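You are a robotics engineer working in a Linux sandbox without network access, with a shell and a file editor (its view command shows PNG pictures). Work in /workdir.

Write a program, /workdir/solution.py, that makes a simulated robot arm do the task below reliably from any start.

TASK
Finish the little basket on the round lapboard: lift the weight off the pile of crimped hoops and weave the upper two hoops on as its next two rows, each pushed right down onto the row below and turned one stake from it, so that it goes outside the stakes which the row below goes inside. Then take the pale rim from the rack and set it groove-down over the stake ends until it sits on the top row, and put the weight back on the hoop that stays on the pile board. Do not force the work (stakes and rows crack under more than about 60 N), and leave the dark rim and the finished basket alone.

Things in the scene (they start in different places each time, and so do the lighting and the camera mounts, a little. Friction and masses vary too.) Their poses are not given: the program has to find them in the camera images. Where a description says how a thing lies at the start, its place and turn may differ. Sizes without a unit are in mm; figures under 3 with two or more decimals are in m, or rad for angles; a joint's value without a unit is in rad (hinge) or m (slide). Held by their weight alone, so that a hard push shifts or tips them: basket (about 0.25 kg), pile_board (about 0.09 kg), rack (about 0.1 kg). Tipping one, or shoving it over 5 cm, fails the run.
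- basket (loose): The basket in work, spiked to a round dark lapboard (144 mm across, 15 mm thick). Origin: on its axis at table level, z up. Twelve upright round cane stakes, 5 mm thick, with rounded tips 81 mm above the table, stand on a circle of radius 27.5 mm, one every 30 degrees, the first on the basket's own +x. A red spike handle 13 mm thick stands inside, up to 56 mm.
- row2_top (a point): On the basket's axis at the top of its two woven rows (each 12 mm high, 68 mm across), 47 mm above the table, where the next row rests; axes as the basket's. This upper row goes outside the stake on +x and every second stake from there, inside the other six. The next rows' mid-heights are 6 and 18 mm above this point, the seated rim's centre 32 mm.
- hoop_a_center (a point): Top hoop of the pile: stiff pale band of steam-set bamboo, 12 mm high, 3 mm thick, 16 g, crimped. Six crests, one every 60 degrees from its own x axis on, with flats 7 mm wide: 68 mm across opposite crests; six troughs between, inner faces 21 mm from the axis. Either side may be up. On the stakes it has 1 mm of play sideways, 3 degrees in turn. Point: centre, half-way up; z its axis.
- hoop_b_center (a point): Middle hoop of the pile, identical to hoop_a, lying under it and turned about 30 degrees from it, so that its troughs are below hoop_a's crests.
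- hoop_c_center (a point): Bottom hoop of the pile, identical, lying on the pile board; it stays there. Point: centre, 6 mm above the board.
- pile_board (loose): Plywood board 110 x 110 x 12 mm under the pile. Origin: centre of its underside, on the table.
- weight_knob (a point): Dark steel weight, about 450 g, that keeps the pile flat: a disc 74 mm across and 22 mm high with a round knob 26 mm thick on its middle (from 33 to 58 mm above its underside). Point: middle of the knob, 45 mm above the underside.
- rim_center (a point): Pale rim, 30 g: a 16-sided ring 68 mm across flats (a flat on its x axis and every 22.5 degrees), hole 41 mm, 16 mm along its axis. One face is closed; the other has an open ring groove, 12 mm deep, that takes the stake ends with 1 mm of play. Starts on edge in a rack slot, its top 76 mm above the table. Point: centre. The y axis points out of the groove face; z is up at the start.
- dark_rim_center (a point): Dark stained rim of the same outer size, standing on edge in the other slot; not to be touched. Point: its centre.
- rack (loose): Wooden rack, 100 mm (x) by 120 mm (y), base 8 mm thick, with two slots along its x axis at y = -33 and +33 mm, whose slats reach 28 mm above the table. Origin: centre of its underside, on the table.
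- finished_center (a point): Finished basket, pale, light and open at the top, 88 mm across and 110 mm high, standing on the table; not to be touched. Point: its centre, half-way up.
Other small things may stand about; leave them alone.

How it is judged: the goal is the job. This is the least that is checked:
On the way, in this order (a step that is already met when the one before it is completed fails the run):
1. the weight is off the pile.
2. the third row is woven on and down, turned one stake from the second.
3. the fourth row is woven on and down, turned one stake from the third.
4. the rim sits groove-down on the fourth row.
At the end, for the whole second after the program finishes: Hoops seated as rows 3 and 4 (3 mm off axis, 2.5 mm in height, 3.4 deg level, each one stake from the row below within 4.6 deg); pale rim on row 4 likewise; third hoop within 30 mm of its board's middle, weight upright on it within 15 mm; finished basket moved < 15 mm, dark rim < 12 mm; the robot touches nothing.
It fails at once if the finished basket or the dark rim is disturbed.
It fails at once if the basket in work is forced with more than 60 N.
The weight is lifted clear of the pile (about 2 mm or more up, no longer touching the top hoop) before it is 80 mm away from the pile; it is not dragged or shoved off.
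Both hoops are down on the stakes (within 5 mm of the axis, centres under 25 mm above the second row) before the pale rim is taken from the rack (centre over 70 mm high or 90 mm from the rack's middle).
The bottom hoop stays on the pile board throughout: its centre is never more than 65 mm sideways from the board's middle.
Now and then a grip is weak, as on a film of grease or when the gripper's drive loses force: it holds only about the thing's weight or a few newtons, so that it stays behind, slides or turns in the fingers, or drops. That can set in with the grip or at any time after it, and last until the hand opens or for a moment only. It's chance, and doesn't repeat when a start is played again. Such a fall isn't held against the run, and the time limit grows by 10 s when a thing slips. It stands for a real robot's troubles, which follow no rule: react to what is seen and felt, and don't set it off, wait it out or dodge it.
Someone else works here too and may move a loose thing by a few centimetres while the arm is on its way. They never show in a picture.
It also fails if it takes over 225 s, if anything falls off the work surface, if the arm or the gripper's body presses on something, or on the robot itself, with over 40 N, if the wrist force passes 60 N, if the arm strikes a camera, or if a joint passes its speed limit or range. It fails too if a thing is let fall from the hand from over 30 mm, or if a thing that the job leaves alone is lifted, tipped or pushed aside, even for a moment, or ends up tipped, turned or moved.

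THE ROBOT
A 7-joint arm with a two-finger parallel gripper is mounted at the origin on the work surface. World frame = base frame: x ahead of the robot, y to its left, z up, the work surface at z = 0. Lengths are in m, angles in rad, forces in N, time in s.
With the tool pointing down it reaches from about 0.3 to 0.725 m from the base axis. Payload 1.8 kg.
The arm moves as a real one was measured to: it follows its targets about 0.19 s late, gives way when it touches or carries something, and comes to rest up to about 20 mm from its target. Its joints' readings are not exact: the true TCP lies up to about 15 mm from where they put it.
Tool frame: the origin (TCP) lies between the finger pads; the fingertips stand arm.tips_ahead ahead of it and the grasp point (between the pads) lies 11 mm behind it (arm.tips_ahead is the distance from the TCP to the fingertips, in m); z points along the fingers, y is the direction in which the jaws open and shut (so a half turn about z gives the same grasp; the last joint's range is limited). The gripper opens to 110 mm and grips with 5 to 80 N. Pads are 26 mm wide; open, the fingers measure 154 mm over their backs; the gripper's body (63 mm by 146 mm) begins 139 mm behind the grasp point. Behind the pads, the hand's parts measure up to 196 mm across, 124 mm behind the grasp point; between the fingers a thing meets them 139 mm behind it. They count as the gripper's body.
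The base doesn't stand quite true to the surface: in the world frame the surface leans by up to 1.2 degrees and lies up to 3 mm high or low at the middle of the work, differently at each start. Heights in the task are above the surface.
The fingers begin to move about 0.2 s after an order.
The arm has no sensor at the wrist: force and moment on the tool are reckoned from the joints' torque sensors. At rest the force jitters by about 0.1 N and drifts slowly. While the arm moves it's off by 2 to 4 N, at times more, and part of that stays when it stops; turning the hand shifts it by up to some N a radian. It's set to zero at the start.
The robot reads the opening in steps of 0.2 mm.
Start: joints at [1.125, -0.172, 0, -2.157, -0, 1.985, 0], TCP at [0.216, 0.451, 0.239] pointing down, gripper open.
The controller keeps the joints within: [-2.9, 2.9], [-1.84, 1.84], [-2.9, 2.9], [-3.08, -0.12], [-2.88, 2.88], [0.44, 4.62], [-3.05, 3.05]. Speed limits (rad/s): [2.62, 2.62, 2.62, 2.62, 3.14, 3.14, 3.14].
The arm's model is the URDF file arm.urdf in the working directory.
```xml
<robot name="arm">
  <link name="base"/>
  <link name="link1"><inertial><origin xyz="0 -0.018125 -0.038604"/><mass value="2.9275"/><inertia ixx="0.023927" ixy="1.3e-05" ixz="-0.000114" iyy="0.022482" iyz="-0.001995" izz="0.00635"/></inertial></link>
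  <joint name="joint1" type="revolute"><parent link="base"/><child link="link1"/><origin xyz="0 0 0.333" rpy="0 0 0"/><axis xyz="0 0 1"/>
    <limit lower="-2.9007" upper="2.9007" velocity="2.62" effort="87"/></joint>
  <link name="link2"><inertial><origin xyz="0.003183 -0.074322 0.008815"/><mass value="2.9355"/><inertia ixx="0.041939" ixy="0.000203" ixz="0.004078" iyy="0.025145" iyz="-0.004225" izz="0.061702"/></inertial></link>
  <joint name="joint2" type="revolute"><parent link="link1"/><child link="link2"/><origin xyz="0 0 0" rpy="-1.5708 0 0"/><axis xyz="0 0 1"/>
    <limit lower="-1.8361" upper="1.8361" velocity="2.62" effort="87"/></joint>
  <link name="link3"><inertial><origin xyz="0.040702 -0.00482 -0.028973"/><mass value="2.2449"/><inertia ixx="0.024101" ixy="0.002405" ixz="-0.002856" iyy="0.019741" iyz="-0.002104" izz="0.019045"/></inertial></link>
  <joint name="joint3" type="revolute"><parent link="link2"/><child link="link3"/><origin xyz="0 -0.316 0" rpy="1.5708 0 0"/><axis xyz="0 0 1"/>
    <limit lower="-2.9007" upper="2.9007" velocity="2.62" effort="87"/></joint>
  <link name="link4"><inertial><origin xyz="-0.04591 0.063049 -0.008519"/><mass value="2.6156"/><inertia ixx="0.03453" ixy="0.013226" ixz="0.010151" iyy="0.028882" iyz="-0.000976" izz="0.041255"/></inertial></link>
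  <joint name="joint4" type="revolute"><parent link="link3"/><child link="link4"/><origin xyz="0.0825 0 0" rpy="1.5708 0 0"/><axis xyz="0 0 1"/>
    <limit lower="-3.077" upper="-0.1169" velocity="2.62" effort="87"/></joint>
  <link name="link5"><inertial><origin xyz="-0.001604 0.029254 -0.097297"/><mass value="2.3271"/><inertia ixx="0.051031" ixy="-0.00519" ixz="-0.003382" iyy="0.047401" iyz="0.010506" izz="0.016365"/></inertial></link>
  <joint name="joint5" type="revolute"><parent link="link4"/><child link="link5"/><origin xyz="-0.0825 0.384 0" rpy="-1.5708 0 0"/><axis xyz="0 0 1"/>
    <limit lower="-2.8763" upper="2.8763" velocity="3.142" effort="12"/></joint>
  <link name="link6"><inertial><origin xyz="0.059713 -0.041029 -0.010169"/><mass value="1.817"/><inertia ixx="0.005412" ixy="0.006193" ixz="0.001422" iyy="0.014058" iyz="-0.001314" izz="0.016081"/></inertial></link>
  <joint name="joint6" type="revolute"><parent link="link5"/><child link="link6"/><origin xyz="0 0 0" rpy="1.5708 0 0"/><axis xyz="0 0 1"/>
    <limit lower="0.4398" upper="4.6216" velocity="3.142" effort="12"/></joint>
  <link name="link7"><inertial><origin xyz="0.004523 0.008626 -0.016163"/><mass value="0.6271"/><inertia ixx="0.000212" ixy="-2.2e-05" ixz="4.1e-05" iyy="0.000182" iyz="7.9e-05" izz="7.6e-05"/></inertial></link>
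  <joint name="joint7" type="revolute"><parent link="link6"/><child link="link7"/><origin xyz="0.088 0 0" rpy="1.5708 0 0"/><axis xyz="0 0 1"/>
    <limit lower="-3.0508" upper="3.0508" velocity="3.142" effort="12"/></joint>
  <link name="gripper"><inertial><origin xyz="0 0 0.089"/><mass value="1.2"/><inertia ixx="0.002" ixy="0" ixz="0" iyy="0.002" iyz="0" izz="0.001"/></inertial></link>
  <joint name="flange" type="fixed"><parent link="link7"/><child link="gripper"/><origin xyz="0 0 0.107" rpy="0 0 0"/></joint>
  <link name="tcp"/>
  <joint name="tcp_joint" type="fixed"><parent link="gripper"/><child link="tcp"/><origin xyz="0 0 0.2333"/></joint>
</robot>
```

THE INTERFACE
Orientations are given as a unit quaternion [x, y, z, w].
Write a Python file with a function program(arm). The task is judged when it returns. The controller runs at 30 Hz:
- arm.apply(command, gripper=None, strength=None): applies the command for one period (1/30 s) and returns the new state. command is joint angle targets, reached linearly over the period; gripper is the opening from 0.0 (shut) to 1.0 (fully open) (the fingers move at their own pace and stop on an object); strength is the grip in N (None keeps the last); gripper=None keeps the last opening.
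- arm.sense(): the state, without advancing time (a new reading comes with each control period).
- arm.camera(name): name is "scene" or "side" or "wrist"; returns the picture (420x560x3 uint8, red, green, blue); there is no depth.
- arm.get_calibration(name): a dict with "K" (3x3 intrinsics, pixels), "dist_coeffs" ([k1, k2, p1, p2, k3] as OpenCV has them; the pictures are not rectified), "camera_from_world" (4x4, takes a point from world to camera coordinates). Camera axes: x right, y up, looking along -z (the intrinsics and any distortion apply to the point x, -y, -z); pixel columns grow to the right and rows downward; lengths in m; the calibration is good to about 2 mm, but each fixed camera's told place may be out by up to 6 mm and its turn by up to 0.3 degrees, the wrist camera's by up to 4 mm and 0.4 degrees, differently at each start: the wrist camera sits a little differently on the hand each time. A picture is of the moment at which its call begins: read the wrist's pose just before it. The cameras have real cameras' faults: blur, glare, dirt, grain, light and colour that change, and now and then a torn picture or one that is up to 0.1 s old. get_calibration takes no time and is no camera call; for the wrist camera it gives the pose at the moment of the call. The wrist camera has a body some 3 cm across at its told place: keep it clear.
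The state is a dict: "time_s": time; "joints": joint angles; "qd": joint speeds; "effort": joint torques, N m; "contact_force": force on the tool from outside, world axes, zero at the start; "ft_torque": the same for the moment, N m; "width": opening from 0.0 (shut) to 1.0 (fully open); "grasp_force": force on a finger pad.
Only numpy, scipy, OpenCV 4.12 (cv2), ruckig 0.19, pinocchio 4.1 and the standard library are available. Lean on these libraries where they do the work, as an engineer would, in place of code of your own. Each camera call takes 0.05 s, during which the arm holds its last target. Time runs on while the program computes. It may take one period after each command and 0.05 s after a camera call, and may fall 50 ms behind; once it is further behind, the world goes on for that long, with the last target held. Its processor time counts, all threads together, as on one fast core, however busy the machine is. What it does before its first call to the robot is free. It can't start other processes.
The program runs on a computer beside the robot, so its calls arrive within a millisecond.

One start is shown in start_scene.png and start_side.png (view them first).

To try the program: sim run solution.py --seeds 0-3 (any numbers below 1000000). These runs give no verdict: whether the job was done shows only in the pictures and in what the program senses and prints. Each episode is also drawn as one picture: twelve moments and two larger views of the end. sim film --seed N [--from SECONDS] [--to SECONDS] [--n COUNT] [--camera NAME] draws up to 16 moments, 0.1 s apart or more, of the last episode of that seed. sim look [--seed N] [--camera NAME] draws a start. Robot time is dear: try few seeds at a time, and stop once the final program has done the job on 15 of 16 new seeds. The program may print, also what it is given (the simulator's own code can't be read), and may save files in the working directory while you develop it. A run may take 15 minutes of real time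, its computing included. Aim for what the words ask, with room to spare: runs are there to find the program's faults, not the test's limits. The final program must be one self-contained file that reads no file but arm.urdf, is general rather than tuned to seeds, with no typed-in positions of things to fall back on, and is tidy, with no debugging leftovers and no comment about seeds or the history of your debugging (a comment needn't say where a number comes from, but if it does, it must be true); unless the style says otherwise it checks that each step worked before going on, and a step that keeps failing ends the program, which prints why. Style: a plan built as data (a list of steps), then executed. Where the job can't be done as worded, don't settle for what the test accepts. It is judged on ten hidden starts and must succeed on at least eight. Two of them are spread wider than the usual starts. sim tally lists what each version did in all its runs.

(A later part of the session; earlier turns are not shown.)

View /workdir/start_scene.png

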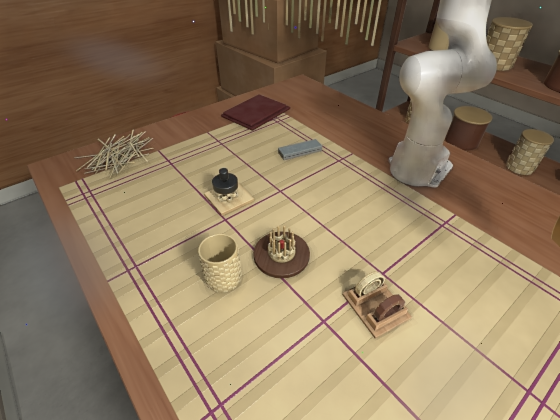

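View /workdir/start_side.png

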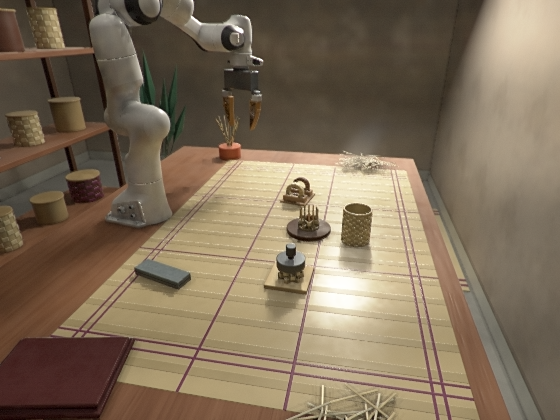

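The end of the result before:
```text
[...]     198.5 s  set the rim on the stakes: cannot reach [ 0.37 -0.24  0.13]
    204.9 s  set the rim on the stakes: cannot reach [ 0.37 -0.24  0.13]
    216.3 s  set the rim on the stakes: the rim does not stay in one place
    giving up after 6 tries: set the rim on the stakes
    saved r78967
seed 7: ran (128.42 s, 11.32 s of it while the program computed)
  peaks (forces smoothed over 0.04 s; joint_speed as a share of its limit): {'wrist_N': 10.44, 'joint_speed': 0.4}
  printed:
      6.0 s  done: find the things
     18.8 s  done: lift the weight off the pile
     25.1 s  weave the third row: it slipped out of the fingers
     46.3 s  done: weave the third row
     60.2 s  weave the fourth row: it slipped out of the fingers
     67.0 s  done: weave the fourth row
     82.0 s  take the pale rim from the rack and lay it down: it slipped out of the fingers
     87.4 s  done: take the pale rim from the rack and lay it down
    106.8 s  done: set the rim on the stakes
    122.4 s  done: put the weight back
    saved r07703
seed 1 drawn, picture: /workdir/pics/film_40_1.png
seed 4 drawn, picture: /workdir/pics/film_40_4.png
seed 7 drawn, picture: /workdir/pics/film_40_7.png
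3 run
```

```bash
cd /workdir; cut -c1-230 dev/data/r78967.txt; ls -la dev/data/r78967.pkl; grep -n "slot\|ring\|slipped\|lay\|grasp\|end " dev/data/r49568.txt | cut -c1-150
```

View /workdir/pics/film_40_4.png

```text
   mount [-0.69  0.11 -2.08]
   basket 3 2 0.66 [625.91 -33.87  86.26  -0.34   1.75 -28.35] odds 0.063
   basket 4 2 0.76 [625.14 -34.51  88.34  -0.91   1.83 -28.7 ] odds 0.093
   locate 5 ('weight_shape', ()) [(0.69, 0.15, [432.8, -287.1, 98.5, -0.9, 1.8, -0.0])]
   locate 6 ('weight_shape', ()) [(0.81, 0.15, [432.9, -287.5, 99.9, -0.9, 1.8, -0.0])]
   grasp weight 22.4 12.9 [ -0.19   0.42  -3.77  -0.02  -0.01 -16.7 ]
 14.8 s  lift the weight off the pile: it slipped out of the fingers
   weight 7 [(0.51, [331.5, -183.3, 51.7, -0.9, 1.8, -0.0]), (0.44, [355.3, -208.5, 44.4, 36.3, -42.5, 26.8]), (0.51, [358.9, -188.5, 39.5, 53.7, -19.7, 63.8]), (0.2, [336.5, -162.2, 19.5, 2.3, 46.7, -2.6]), (0.19, [336.4, -162.1,
   weight 8 [(0.27, [340.6, -183.7, 67.7, -0.9, 1.8, -0.0])]
   weight 9 [(0.5, [332.1, -186.7, 56.8, -0.9, 1.8, -0.0]), (0.52, [354.9, -204.9, 40.1, 38.2, -41.3, 32.0]), (0.58, [359.4, -184.9, 39.9, 55.3, -14.4, 59.9]), (0.2, [337.4, -160.5, 18.9, 2.0, 46.9, -0.5]), (0.21, [338.1, -161.0, 
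   weight 10 [(0.27, [340.6, -183.6, 67.6, -0.9, 1.8, -0.0])]
   weight 11 [(0.52, [330.2, -187.4, 51.2, -0.9, 1.8, -0.0]), (0.51, [355.2, -203.7, 39.7, 39.7, -40.0, 33.4]), (0.61, [360.7, -184.2, 41.4, 55.5, -13.8, 62.3]), (0.2, [337.8, -160.6, 20.0, 2.0, 46.8, -2.7]), (0.22, [338.2, -161.2
   weight 12 [(0.27, [340.5, -183.6, 67.0, -0.9, 1.8, -0.0])]
 32.1 s  lift the weight off the pile: the weight does not stay in one place
   weight 13 [(0.5, [332.1, -185.8, 53.4, -0.9, 1.8, -0.0]), (0.55, [358.5, -186.9, 40.9, 55.5, -13.5, 57.7]), (0.53, [354.9, -204.7, 40.5, 39.8, -40.1, 34.5]), (0.2, [337.8, -162.2, 20.3, 2.5, 46.7, -3.5]), (0.21, [338.0, -162.7,
   weight 14 [(0.28, [340.6, -183.6, 67.4, -0.9, 1.8, -0.0]), (0.35, [339.5, -213.4, 54.2, -1.9, -50.4, -2.5]), (0.43, [325.3, -214.5, 44.0, -26.0, -48.1, -17.8]), (0.14, [342.2, -159.1, 23.1, 3.1, 46.8, -1.5]), (0.13, [342.5, -15
   grasp weight 70.6 41.3 [-28.04   0.28  18.29 -47.84   0.51 -79.54]
   lay [ 352.   -128.      5.74] -140 -68
   weight 15 [(0.18, [338.4, -152.2, 49.3, -0.9, 1.8, -0.0])]
   weight 16 [(0.19, [338.6, -149.1, 52.5, -0.9, 1.8, -0.0])]
   grasp weight 22.4 59.1 [ -0.24   0.06  -4.14  -0.04  -0.07 -11.87]
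   locate 17 ('hoop_shape', (3,)) [(0.39, 0.56, [432.7, -285.6, 42.9, -0.9, 1.8, -7.3]), (0.3, 0.7, [443.1, -307.5, 40.7, -1.0, 1.8, 21.3])]
   grasp hoop 60.5 69.1 [ -0.64   0.17   0.57   0.1   -0.06 -30.01]
   basket 18 2 0.69 [627.44 -31.59  87.48   0.33   1.54 -28.41] odds 0.102
   slip? 16 0.9 0.83
   both 18 [627.48 -31.61  87.08   0.36   1.51 -28.46] [  1.17   0.37  12.62 -10.93   4.92 -29.25] rel [-67.57  -4.29  13.49 -12.14  -5.17  29.08] 0.48
   basket 20 2 0.65 [633.62 -37.27  88.27  -0.43   1.25 -22.72] odds 0.077
   slip? 15 0.87 0.8
   both 20 [633.33 -37.32  86.95  -0.53   1.16 -22.71] [  1.75   0.94  21.9   -2.86   7.16 -27.91] rel [-69.63   4.96  16.15   8.58  -2.25  23.02] 0.49
   both 21 [632.69 -36.9   87.34  -0.6    1.23 -22.6 ] [  1.8    1.18  22.05  -3.29   7.39 -26.74] rel [ 0.78 -0.45 12.03 -0.29 -0.28 28.73] 0.63
   start [-0.13 -0.3  10.04 -0.02  0.02 29.92]
   end [  1.31   1.11 -16.39  -0.37  -0.17  29.85] high 11.6 84.0
 85.5 s  weave the third row: the hoop stuck 12 mm too high
   basket 22 2 0.69 [632.99 -34.3   89.18   0.01   1.25 -18.07] odds 0.071
   slip? 12 0.71 0.63
   both 22 [632.96 -34.43  88.4   -0.05   1.12 -18.03] [  7.36  -0.    16.58  31.36  15.3  -23.96] rel [-61.99   1.44  27.99  33.3  -10.35  19.25] 0.4
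   lay [480.    32.     3.66] 64 35
 98.0 s  weave the third row: it tipped between the fingers
   locate 23 ('board_shape', ()) [(0.2, 0.45, [484.7, -267.1, 12.9, -0.8, 1.9, 90.9]), (0.28, 0.48, [439.9, -295.5, 12.9, -0.8, 1.9, 61.5]), (0.21, 0.72, [464.9, -311.1, 12.9, -1.0, 1.8, 57.4])]
     ring 23 0.6 0.32 2.42 [497.21  42.15  11.06  -0.91   1.83 -30.  ]
     ring 24 0.52 0.37 1.8 [495.92  43.5   11.01  -0.92   1.82 -29.72]
   short 2.2
   grasp hoop 64.7 105.1 [-0.78  0.13  2.81  0.09 -0.03 30.05]
   basket 25 2 0.73 [632.28 -33.18  88.49   0.19   1.34 -18.03] odds 0.102
   slip? 8 0.4 0.33
   both 25 [632.21 -33.15  88.08  -0.07   1.4  -18.03] [-1.44 -0.31  8.23  6.24  1.4  30.16] rel [-67.92  -1.05  19.44   6.42  -1.62 -30.05] 0.26
   both 26 [631.52 -32.89  87.25  -0.3    1.54 -17.84] [-1.47 -0.27  7.82  5.25  0.9  30.34] rel [  0.52   0.03  14.05  -0.71   0.44 -30.38] 0.21
   start [  0.06  -0.28   9.97  -0.09   0.09 -30.01]
   end [  1.05   0.27 -29.94  -0.25  -0.05 -29.99] high -1.9 115.0
   seated 27 [0.18 0.37 0.36]
   locate 28 ('hoop_shape', (2,)) [(0.57, 0.37, [431.5, -261.5, 27.8, -0.9, 1.8, 5.5])]
   locate 29 ('hoop_shape', (2,)) [(0.54, 0.35, [431.8, -260.6, 25.6, -0.9, 1.8, 5.4])]
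   short 4.3
   grasp hoop 64.7 125.3 [ -1.23  -0.09   5.47   0.2    0.04 -29.96]
   basket 30 3 0.72 [632.9  -34.27  87.42   0.26   1.77 -18.14] odds 0.126
   slip? 0 0.31 0.31
   both 30 [632.87 -34.3   86.81   0.13   1.72 -18.14] [ -0.54  -0.46   4.23   2.68   1.01 -30.45] rel [-60.88 -32.99  26.49   2.45   0.15  60.77] 0.28
   both 31 [632.26 -34.63  86.82   0.01   1.8  -18.35] [ -0.5   -0.4    4.16   2.5    0.94 -30.59] rel [ 0.42  0.47 12.82 -0.04 -0.07 60.37] 0.2
   start [-0.28  0.06 10.1   0.04  0.01 60.07]
   end [  1.08   0.94 -14.85  -0.29  -0.12  60.02] high 1.2 135.2
   seated 32 [0.22 0.39 0.26]
   locate 33 ('rack_shape', ()) [(0.36, 0.66, [409.0, 199.9, 48.8, -1.0, 1.8, 17.5])]
   locate 34 ('rack_shape', ()) [(0.19, 0.46, [406.0, 195.2, 47.2, -1.0, 1.8, 17.7])]
   groove 34 0.27 -0.13 [32 27 19 11  4 -1 -1 -1  0  1  1  2  7 15 23 32 42]
   locate 35 ('rack_shape', ()) [(0.41, 0.66, [410.4, 202.8, 49.4, -1.0, 1.8, 17.4])]
   grasp rim 65.2 149.3 [  0.72   0.03   0.41  57.3    0.05 -89.95]
   lay [400.   368.     6.46] -17 60
152.4 s  take the pale rim from the rack and lay it down: it slipped out of the fingers
   locate 36 ('rack_shape', (False,)) [(0.39, 0.5, [409.6, 199.4, 47.6, -1.0, 1.8, 17.8])]
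   slot 0.56 0.38
     ring 37 0.14 0.61 2.4 [442.2  367.08  15.68  -0.91   1.83  -0.01]
     ring 37 0.18 0.65 0.84 [382.39 258.28  55.52   1.53  -7.52   0.04]
     ring 37 0.18 0.77 0.73 [390.42 273.99  87.88   5.99  -7.49   0.69]
     ring 37 0.09 0.87 0.76 [447.92 352.9   41.58  -8.98  55.74   8.83]
     ring 37 0.21 0.72 0.79 [391.22 266.4   79.57  17.45 -24.63   7.25]
     ring 37 0.23 0.62 0.95 [384.25 243.03  30.39  13.22 -23.09  -0.08]
     ring 37 0.1 0.97 0.61 [456.51 386.83  40.91  12.54  55.78 -14.08]
     ring 38 0.16 0.63 0.7 [456.14 293.39  18.71  -1.01  -6.38  -0.26]
     ring 38 0.04 0.77 0.69 [439.37 302.91  41.64  56.9    4.64  29.43]
     ring 38 0.03 0.61 0.2 [559.45 450.37  41.69   0.07  57.27  -0.04]
     ring 38 0.07 0.45 0.47 [435.94 244.64  42.24 -26.45  50.77  26.2 ]
     ring 38 0.1 0.94 0.61 [431.33 383.21  41.22 -17.22  54.58  16.71]
     ring 39 0.22 0.85 0.8 [449.87 343.07  15.79  -0.91   1.83  -0.01]
     ring 39 0.16 0.73 0.77 [437.57 363.9   41.23   2.99  57.21  -3.14]
     ring 39 0.08 0.88 0.69 [458.88 368.18  42.33 -26.86  50.12  24.98]
     ring 39 0.09 0.9 0.48 [425.02 451.56  40.47  57.23   1.12 150.2 ]
     ring 39 0.14 0.94 0.5 [450.19 409.45  41.29  22.03  52.82 -21.05]
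     ring 40 0.17 0.69 0.69 [444.88 489.32  15.03  -0.91   1.83  -0.01]
     ring 40 0.09 0.21 1.38 [222.84 551.33  42.56  -1.99  56.8    2.13]
     ring 40 0.04 0.29 0.95 [417.53 451.29  41.27  56.77   0.2  -36.47]
     ring 40 0.1 0.65 0.62 [368.78 592.81  41.12  -4.46  55.95   7.03]
     ring 40 0.13 0.91 0.71 [435.85 407.94  40.78  24.23  51.8  -23.52]
     ring 41 0.07 0.54 1.27 [196.97 567.33  40.85  -0.47  57.21   0.73]
169.4 s  set the rim on the stakes: the rim is not where it was
     ring 42 0.24 0.74 1.13 [117.61 611.03  14.15  -0.91   1.83  -0.01]
     ring 42 0.01 0.82 0.11 [237.52 673.71  39.74  -1.5   57.21   1.61]
     ring 42 0.12 0.61 1.24 [148.98 613.17  41.45  57.29   0.41 -92.74]
     ring 43 0.11 0.91 0.25 [385.74 693.51  14.35  -0.91   1.83  -0.01]
     ring 43 0.03 0.39 1.24 [281.75 559.84  41.33  -0.69  57.28   0.65]
     ring 43 0.19 0.83 0.15 [381.23 694.24  41.64  56.68  -0.19  -2.07]
     ring 43 -0.03 0.33 0.79 [359.67 657.93  41.47  -1.03  56.93  -0.29]
     ring 43 0.01 0.68 0.16 [258.65 459.94  40.47 -38.04  42.66  45.52]
     ring 44 0.13 0.88 0.17 [301.08 697.75  14.28  -0.91   1.83  -0.01]
     ring 44 0.08 0.67 0.25 [299.29 704.04  39.9   56.73  -3.4    4.96]
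     ring 44 0.04 0.58 1.2 [221.38 573.45  41.38   1.87  57.12  -1.86]
     ring 45 0.23 0.82 1.41 [ 77.6  690.18  13.95  -0.91   1.83  -0.01]
     ring 45 0.07 0.58 1.09 [ 57.05 638.88  39.8   -1.25  56.31   1.54]
     ring 45 0.2 0.53 0.27 [167.29 705.79  40.13  57.01   0.   169.46]
     ring 45 0.19 0.78 1.14 [ 41.94 637.56  39.54   9.18  56.54  -9.01]
     ring 45 0.13 0.58 0.75 [ 88.41 639.39  40.21 -25.13  51.01  30.77]
     ring 46 0.22 0.81 0.22 [  3.11 588.13  13.89  -0.91   1.83  -0.01]
     ring 46 0.11 0.56 1.5 [ 143.25  617.11   40.52   57.      2.31 -139.64]
     ring 46 0.09 0.53 0.74 [ 68.41 623.72  39.21 -38.35  42.55  40.62]
     ring 46 0.08 0.34 0.51 [ 41.58 629.6   40.18  12.82  53.88 -17.54]
     ring 46 0.03 0.54 0.79 [ 73.43 643.91  42.37 -44.95  34.15  74.31]
     ring 47 0.21 0.79 0.92 [113.35 512.85  14.3   -0.91   1.83  -0.01]
     ring 47 0.35 0.19 0.83 [  97.38  314.36   42.58   55.88    1.23 -169.99]
     ring 47 0.12 0.94 0.39 [186.59 535.69  39.64  -0.25  57.27   0.26]
     ring 47 0.15 0.64 0.42 [ 92.7  359.21  40.29  55.21  14.96 -57.59]
     ring 48 0.41 0.15 0.9 [ 97.11 285.08  42.16  55.67   0.8  170.33]
   groove 48 0.0 0.0 [0 0 0 0 0 0 0 0 0 0 0 0 0 0 0 0 0]
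     ring 49 0.42 0.17 0.79 [ 94.82 315.27  44.45  54.91   1.01 156.14]
   groove 49 -0.0 0.0 [ 0  0  0  0  0  0  0  0  0  0  0  0  0  0  0  0 -1]
     ring 50 0.34 0.09 0.73 [ 93.77 286.57  45.24 -53.09  -0.12 -14.19]
   groove 50 -0.02 -0.02 [-5 -4 -3 -2 -2 -2 -1  0  0  1  1  1  2  2  3  3  4]
     ring 51 0.29 0.51 0.24 [ 64.67 292.81  41.07 -52.41   0.8  -10.57]
187.2 s  set the rim on the stakes: the rim is not where it was
     ring 52 0.11 0.87 0.15 [272.2  403.4   15.18  -0.91   1.83  -0.01]
     ring 52 0.16 0.46 0.85 [ 114.21  275.53   39.7    57.2     0.82 -160.27]
     ring 52 0.1 0.73 0.72 [290.02 217.8   41.55  -1.43  57.24   1.32]
     ring 53 0.21 0.71 0.99 [114.36 415.15  14.43  -0.91   1.83  -0.01]
     ring 53 0.34 0.22 0.82 [  97.65  274.     40.35   56.12    1.77 -159.03]
     ring 54 0.2 0.64 0.22 [  64.91  242.49   40.17   56.23    1.31 -150.73]
192.5 s  set the rim on the stakes: the rim is not where it was
     ring 55 0.19 0.89 0.5 [349.31 247.6   57.11  -5.99  -6.34  -0.75]
     ring 55 0.2 0.7 0.73 [305.36 185.37  82.72  -3.96   6.88   0.06]
     ring 55 0.15 0.78 0.7 [323.46 242.73  24.6    9.53  13.63  -1.01]
     ring 55 0.17 0.43 0.77 [115.62 262.49  43.43  57.     1.93 177.16]
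     ring 55 0.1 0.7 0.69 [211.02 215.75  40.59   0.91  57.16  -0.81]
     ring 55 0.15 0.89 0.56 [338.97 246.09  74.55  14.95  30.65  -9.37]
     ring 55 0.2 0.81 0.67 [346.28 251.02  74.69 -19.92 -31.1   -9.46]
     ring 56 0.22 0.73 0.99 [114.49 413.09  14.43  -0.91   1.83  -0.01]
     ring 56 0.23 0.39 0.74 [ 104.45  278.01   42.52   57.04    4.67 -176.53]
     ring 57 0.18 0.84 0.16 [ 32.49 299.13  13.96  -0.91   1.83  -0.01]
     ring 57 0.12 0.46 0.27 [  8.12 502.35  39.37  57.2   -0.52  33.26]
198.5 s  set the rim on the stakes: cannot reach [ 0.37 -0.24  0.13]
     ring 58 0.2 0.88 0.53 [349.69 247.91  56.96  -7.28  -6.63  -1.09]
     ring 58 0.23 0.57 0.96 [325.87 170.98  15.96  -0.91   1.83  -0.01]
     ring 58 0.16 0.76 0.7 [323.67 242.96  22.14   6.3   10.59  -0.34]
     ring 58 0.15 0.5 0.82 [113.83 260.94  39.55  57.11   3.83 166.51]
     ring 58 0.1 0.76 0.63 [207.88 215.91  40.12   0.73  57.22  -0.73]
     ring 58 0.15 0.89 0.57 [337.84 246.41  76.92  14.32  30.22  -8.6 ]
     ring 58 0.2 0.8 0.7 [347.44 250.58  71.33 -19.58 -30.26  -8.48]
     ring 59 0.22 0.73 1.0 [114.41 413.71  14.43  -0.91   1.83  -0.01]
     ring 59 0.29 0.35 0.81 [100.12 273.58  42.12  56.42   3.63 170.17]
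     ring 60 0.19 0.83 0.19 [-37.58 472.06  13.81  -0.91   1.83  -0.01]
     ring 60 0.22 0.47 0.26 [  9.13 499.49  39.75  57.29   0.6  -65.7 ]
204.9 s  set the rim on the stakes: cannot reach [ 0.37 -0.24  0.13]
     ring 61 0.19 0.9 0.47 [343.45 250.82  76.29  -4.34  -7.37  -0.53]
     ring 61 0.17 0.7 0.71 [297.06 192.   106.94   5.31  -2.05   0.38]
     ring 61 0.12 0.88 0.16 [270.55 402.49  15.18  -0.91   1.83  -0.01]
     ring 61 0.21 0.87 0.55 [356.39 242.75  32.38  -5.76   5.06  -0.04]
     ring 61 0.16 0.43 0.84 [115.33 261.8   40.68  57.08   2.48 166.01]
     ring 61 0.1 0.72 0.68 [210.82 216.06  40.49   0.67  57.14  -0.53]
     ring 61 0.17 0.91 0.5 [340.75 246.76  71.61  11.52  25.27  -3.56]
     ring 61 0.2 0.81 0.66 [343.95 252.05  82.21 -18.16 -32.06  -9.75]
     ring 62 0.21 0.73 0.98 [114.42 413.07  14.43  -0.91   1.83  -0.01]
     ring 62 0.31 0.23 0.88 [  98.18  266.93   41.32   55.9     1.74 -175.4 ]
     ring 63 0.41 0.13 0.8 [ 96.41 294.34  44.83  55.54   1.18 172.26]
   groove 63 -0.0 -0.0 [-1 -1 -1  0  0  0  0  0  0  0  0  0  0  0  0  1  1]
     ring 64 0.35 0.18 0.87 [ 95.61 265.31  44.32  54.64   0.64 173.61]
   groove 64 0.0 -0.01 [1 1 0 0 0 0 0 0 0 0 0 0 0 0 0 0 0]
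     ring 65 0.23 0.09 0.66 [ 92.3  293.97  46.15 -51.98  -1.42   1.45]
   groove 65 -0.03 -0.03 [-7 -6 -5 -4 -3 -2 -1 -1  0  1  1  2  3  3  4  4  5]
     ring 66 0.19 0.17 0.67 [ 91.45 267.38  42.97 -51.5   -0.13   8.25]
   groove 66 -0.03 -0.03 [-6 -5 -4 -4 -3 -2 -1 -1  0  1  1  2  3  3  4  4  5]
     ring 67 0.32 0.16 0.72 [ 95.27 294.58  46.01 -53.01  -1.21   5.03]
   groove 67 -0.01 -0.01 [-2 -1 -1 -1 -1 -1  0  0  0  0  0  0  0  0  0  0  0]
216.3 s  set the rim on the stakes: the rim does not stay in one place
-rw-r--r-- 1 agent agent 67108864 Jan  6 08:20 dev/data/r78967.pkl
6:   grasp weight 22.4 12.7 [  0.16   0.03  -3.81  -0.03  -0.02 -18.08]
8:   grasp hoop 64.7 23.4 [ -0.09  -0.05   0.37  -0.07   0.02 -29.98]
9: 24.6 s  weave the third row: it slipped out of the fingers
12:   grasp hoop 64.7 31.7 [ -0.2    0.32   0.41  -0.06  -0.01 -29.97]
18:   end [  0.54   0.71 -30.48  -0.16  -0.15  29.99] high -2.5 42.1
21:   grasp hoop 64.7 50.7 [ -0.2    0.14   0.32   0.    -0.   -29.98]
25: 57.1 s  weave the fourth row: it slipped out of the fingers
28:     ring 16 0.14 0.89 0.14 [468.05 -97.34  12.     0.56   1.15 -28.7 ]
29:     ring 16 0.25 0.27 2.46 [564.53 -30.35  67.07   7.    -0.19 -16.29]
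30:     ring 16 0.17 0.89 0.49 [488.69 -57.23  11.91   0.81  -0.04   4.31]
31:     ring 16 0.14 0.88 0.14 [466.33 -97.21  12.09   0.55   1.15 -28.48]
32:     ring 16 0.26 0.46 0.35 [658.08  55.71  37.61  -1.41  57.27   1.38]
33:     ring 16 0.26 0.49 0.43 [666.85  54.42  39.47  -4.91  57.08   4.81]
34:     ring 16 0.19 0.56 0.79 [550.8  -72.83  43.29  26.65  50.67 -26.63]
35:     ring 16 0.08 0.65 1.03 [524.22 -12.59  39.89 -54.02  18.76  83.26]
37:     ring 17 0.24 0.37 1.95 [565.8  -30.21  71.9   -1.14  -0.26 -16.3 ]
38:     ring 17 0.15 0.91 0.4 [540.23 -86.11  72.26   2.17  -5.75 -48.64]
39:     ring 17 0.12 0.88 0.74 [561.65 -11.93  61.64   5.18  -0.08 -29.56]
40:     ring 17 0.11 0.79 0.83 [527.69 -51.12  65.99  10.05  -9.4  -26.81]
41:   grasp hoop 64.4 69.6 [ 0.03 -0.11  4.23 -2.01  0.91 30.02]
47:   end [  0.17   0.13 -16.51  -0.02  -0.02   0.1 ] high -0.5 78.3
53:   grasp rim 65.2 92.0 [ -0.01  -0.24  -0.29  57.3    0.01 -89.99]
54:   lay [416.   112.     4.71] 75 60
55: 94.3 s  take the pale rim from the rack and lay it down: it slipped out of the fingers
57:   slot 0.39 0.9
59:   grasp rim 65.2 104.4 [  0.13  -0.34   0.28  57.3    0.12 -89.88]
60:   lay [368.   128.     4.41] 99 60
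61:     ring 26 0.66 0.24 1.69 [378.63 126.03  13.18   0.58   1.14  -0.01]
62:     ring 27 0.56 0.29 1.23 [376.86 127.7   13.17   0.58   1.14  -0.01]
65:   grasp rim 65.4 123.1 [-0.87  0.15  0.97  0.12 -0.02  9.57]
71:   end [ 0.11  0.41 -3.43 -0.04 -0.09 30.02] high -1.4 132.7
74:   grasp weight 22.4 142.0 [  0.13   0.2   -3.69  -0.01  -0.06 -25.58]
```

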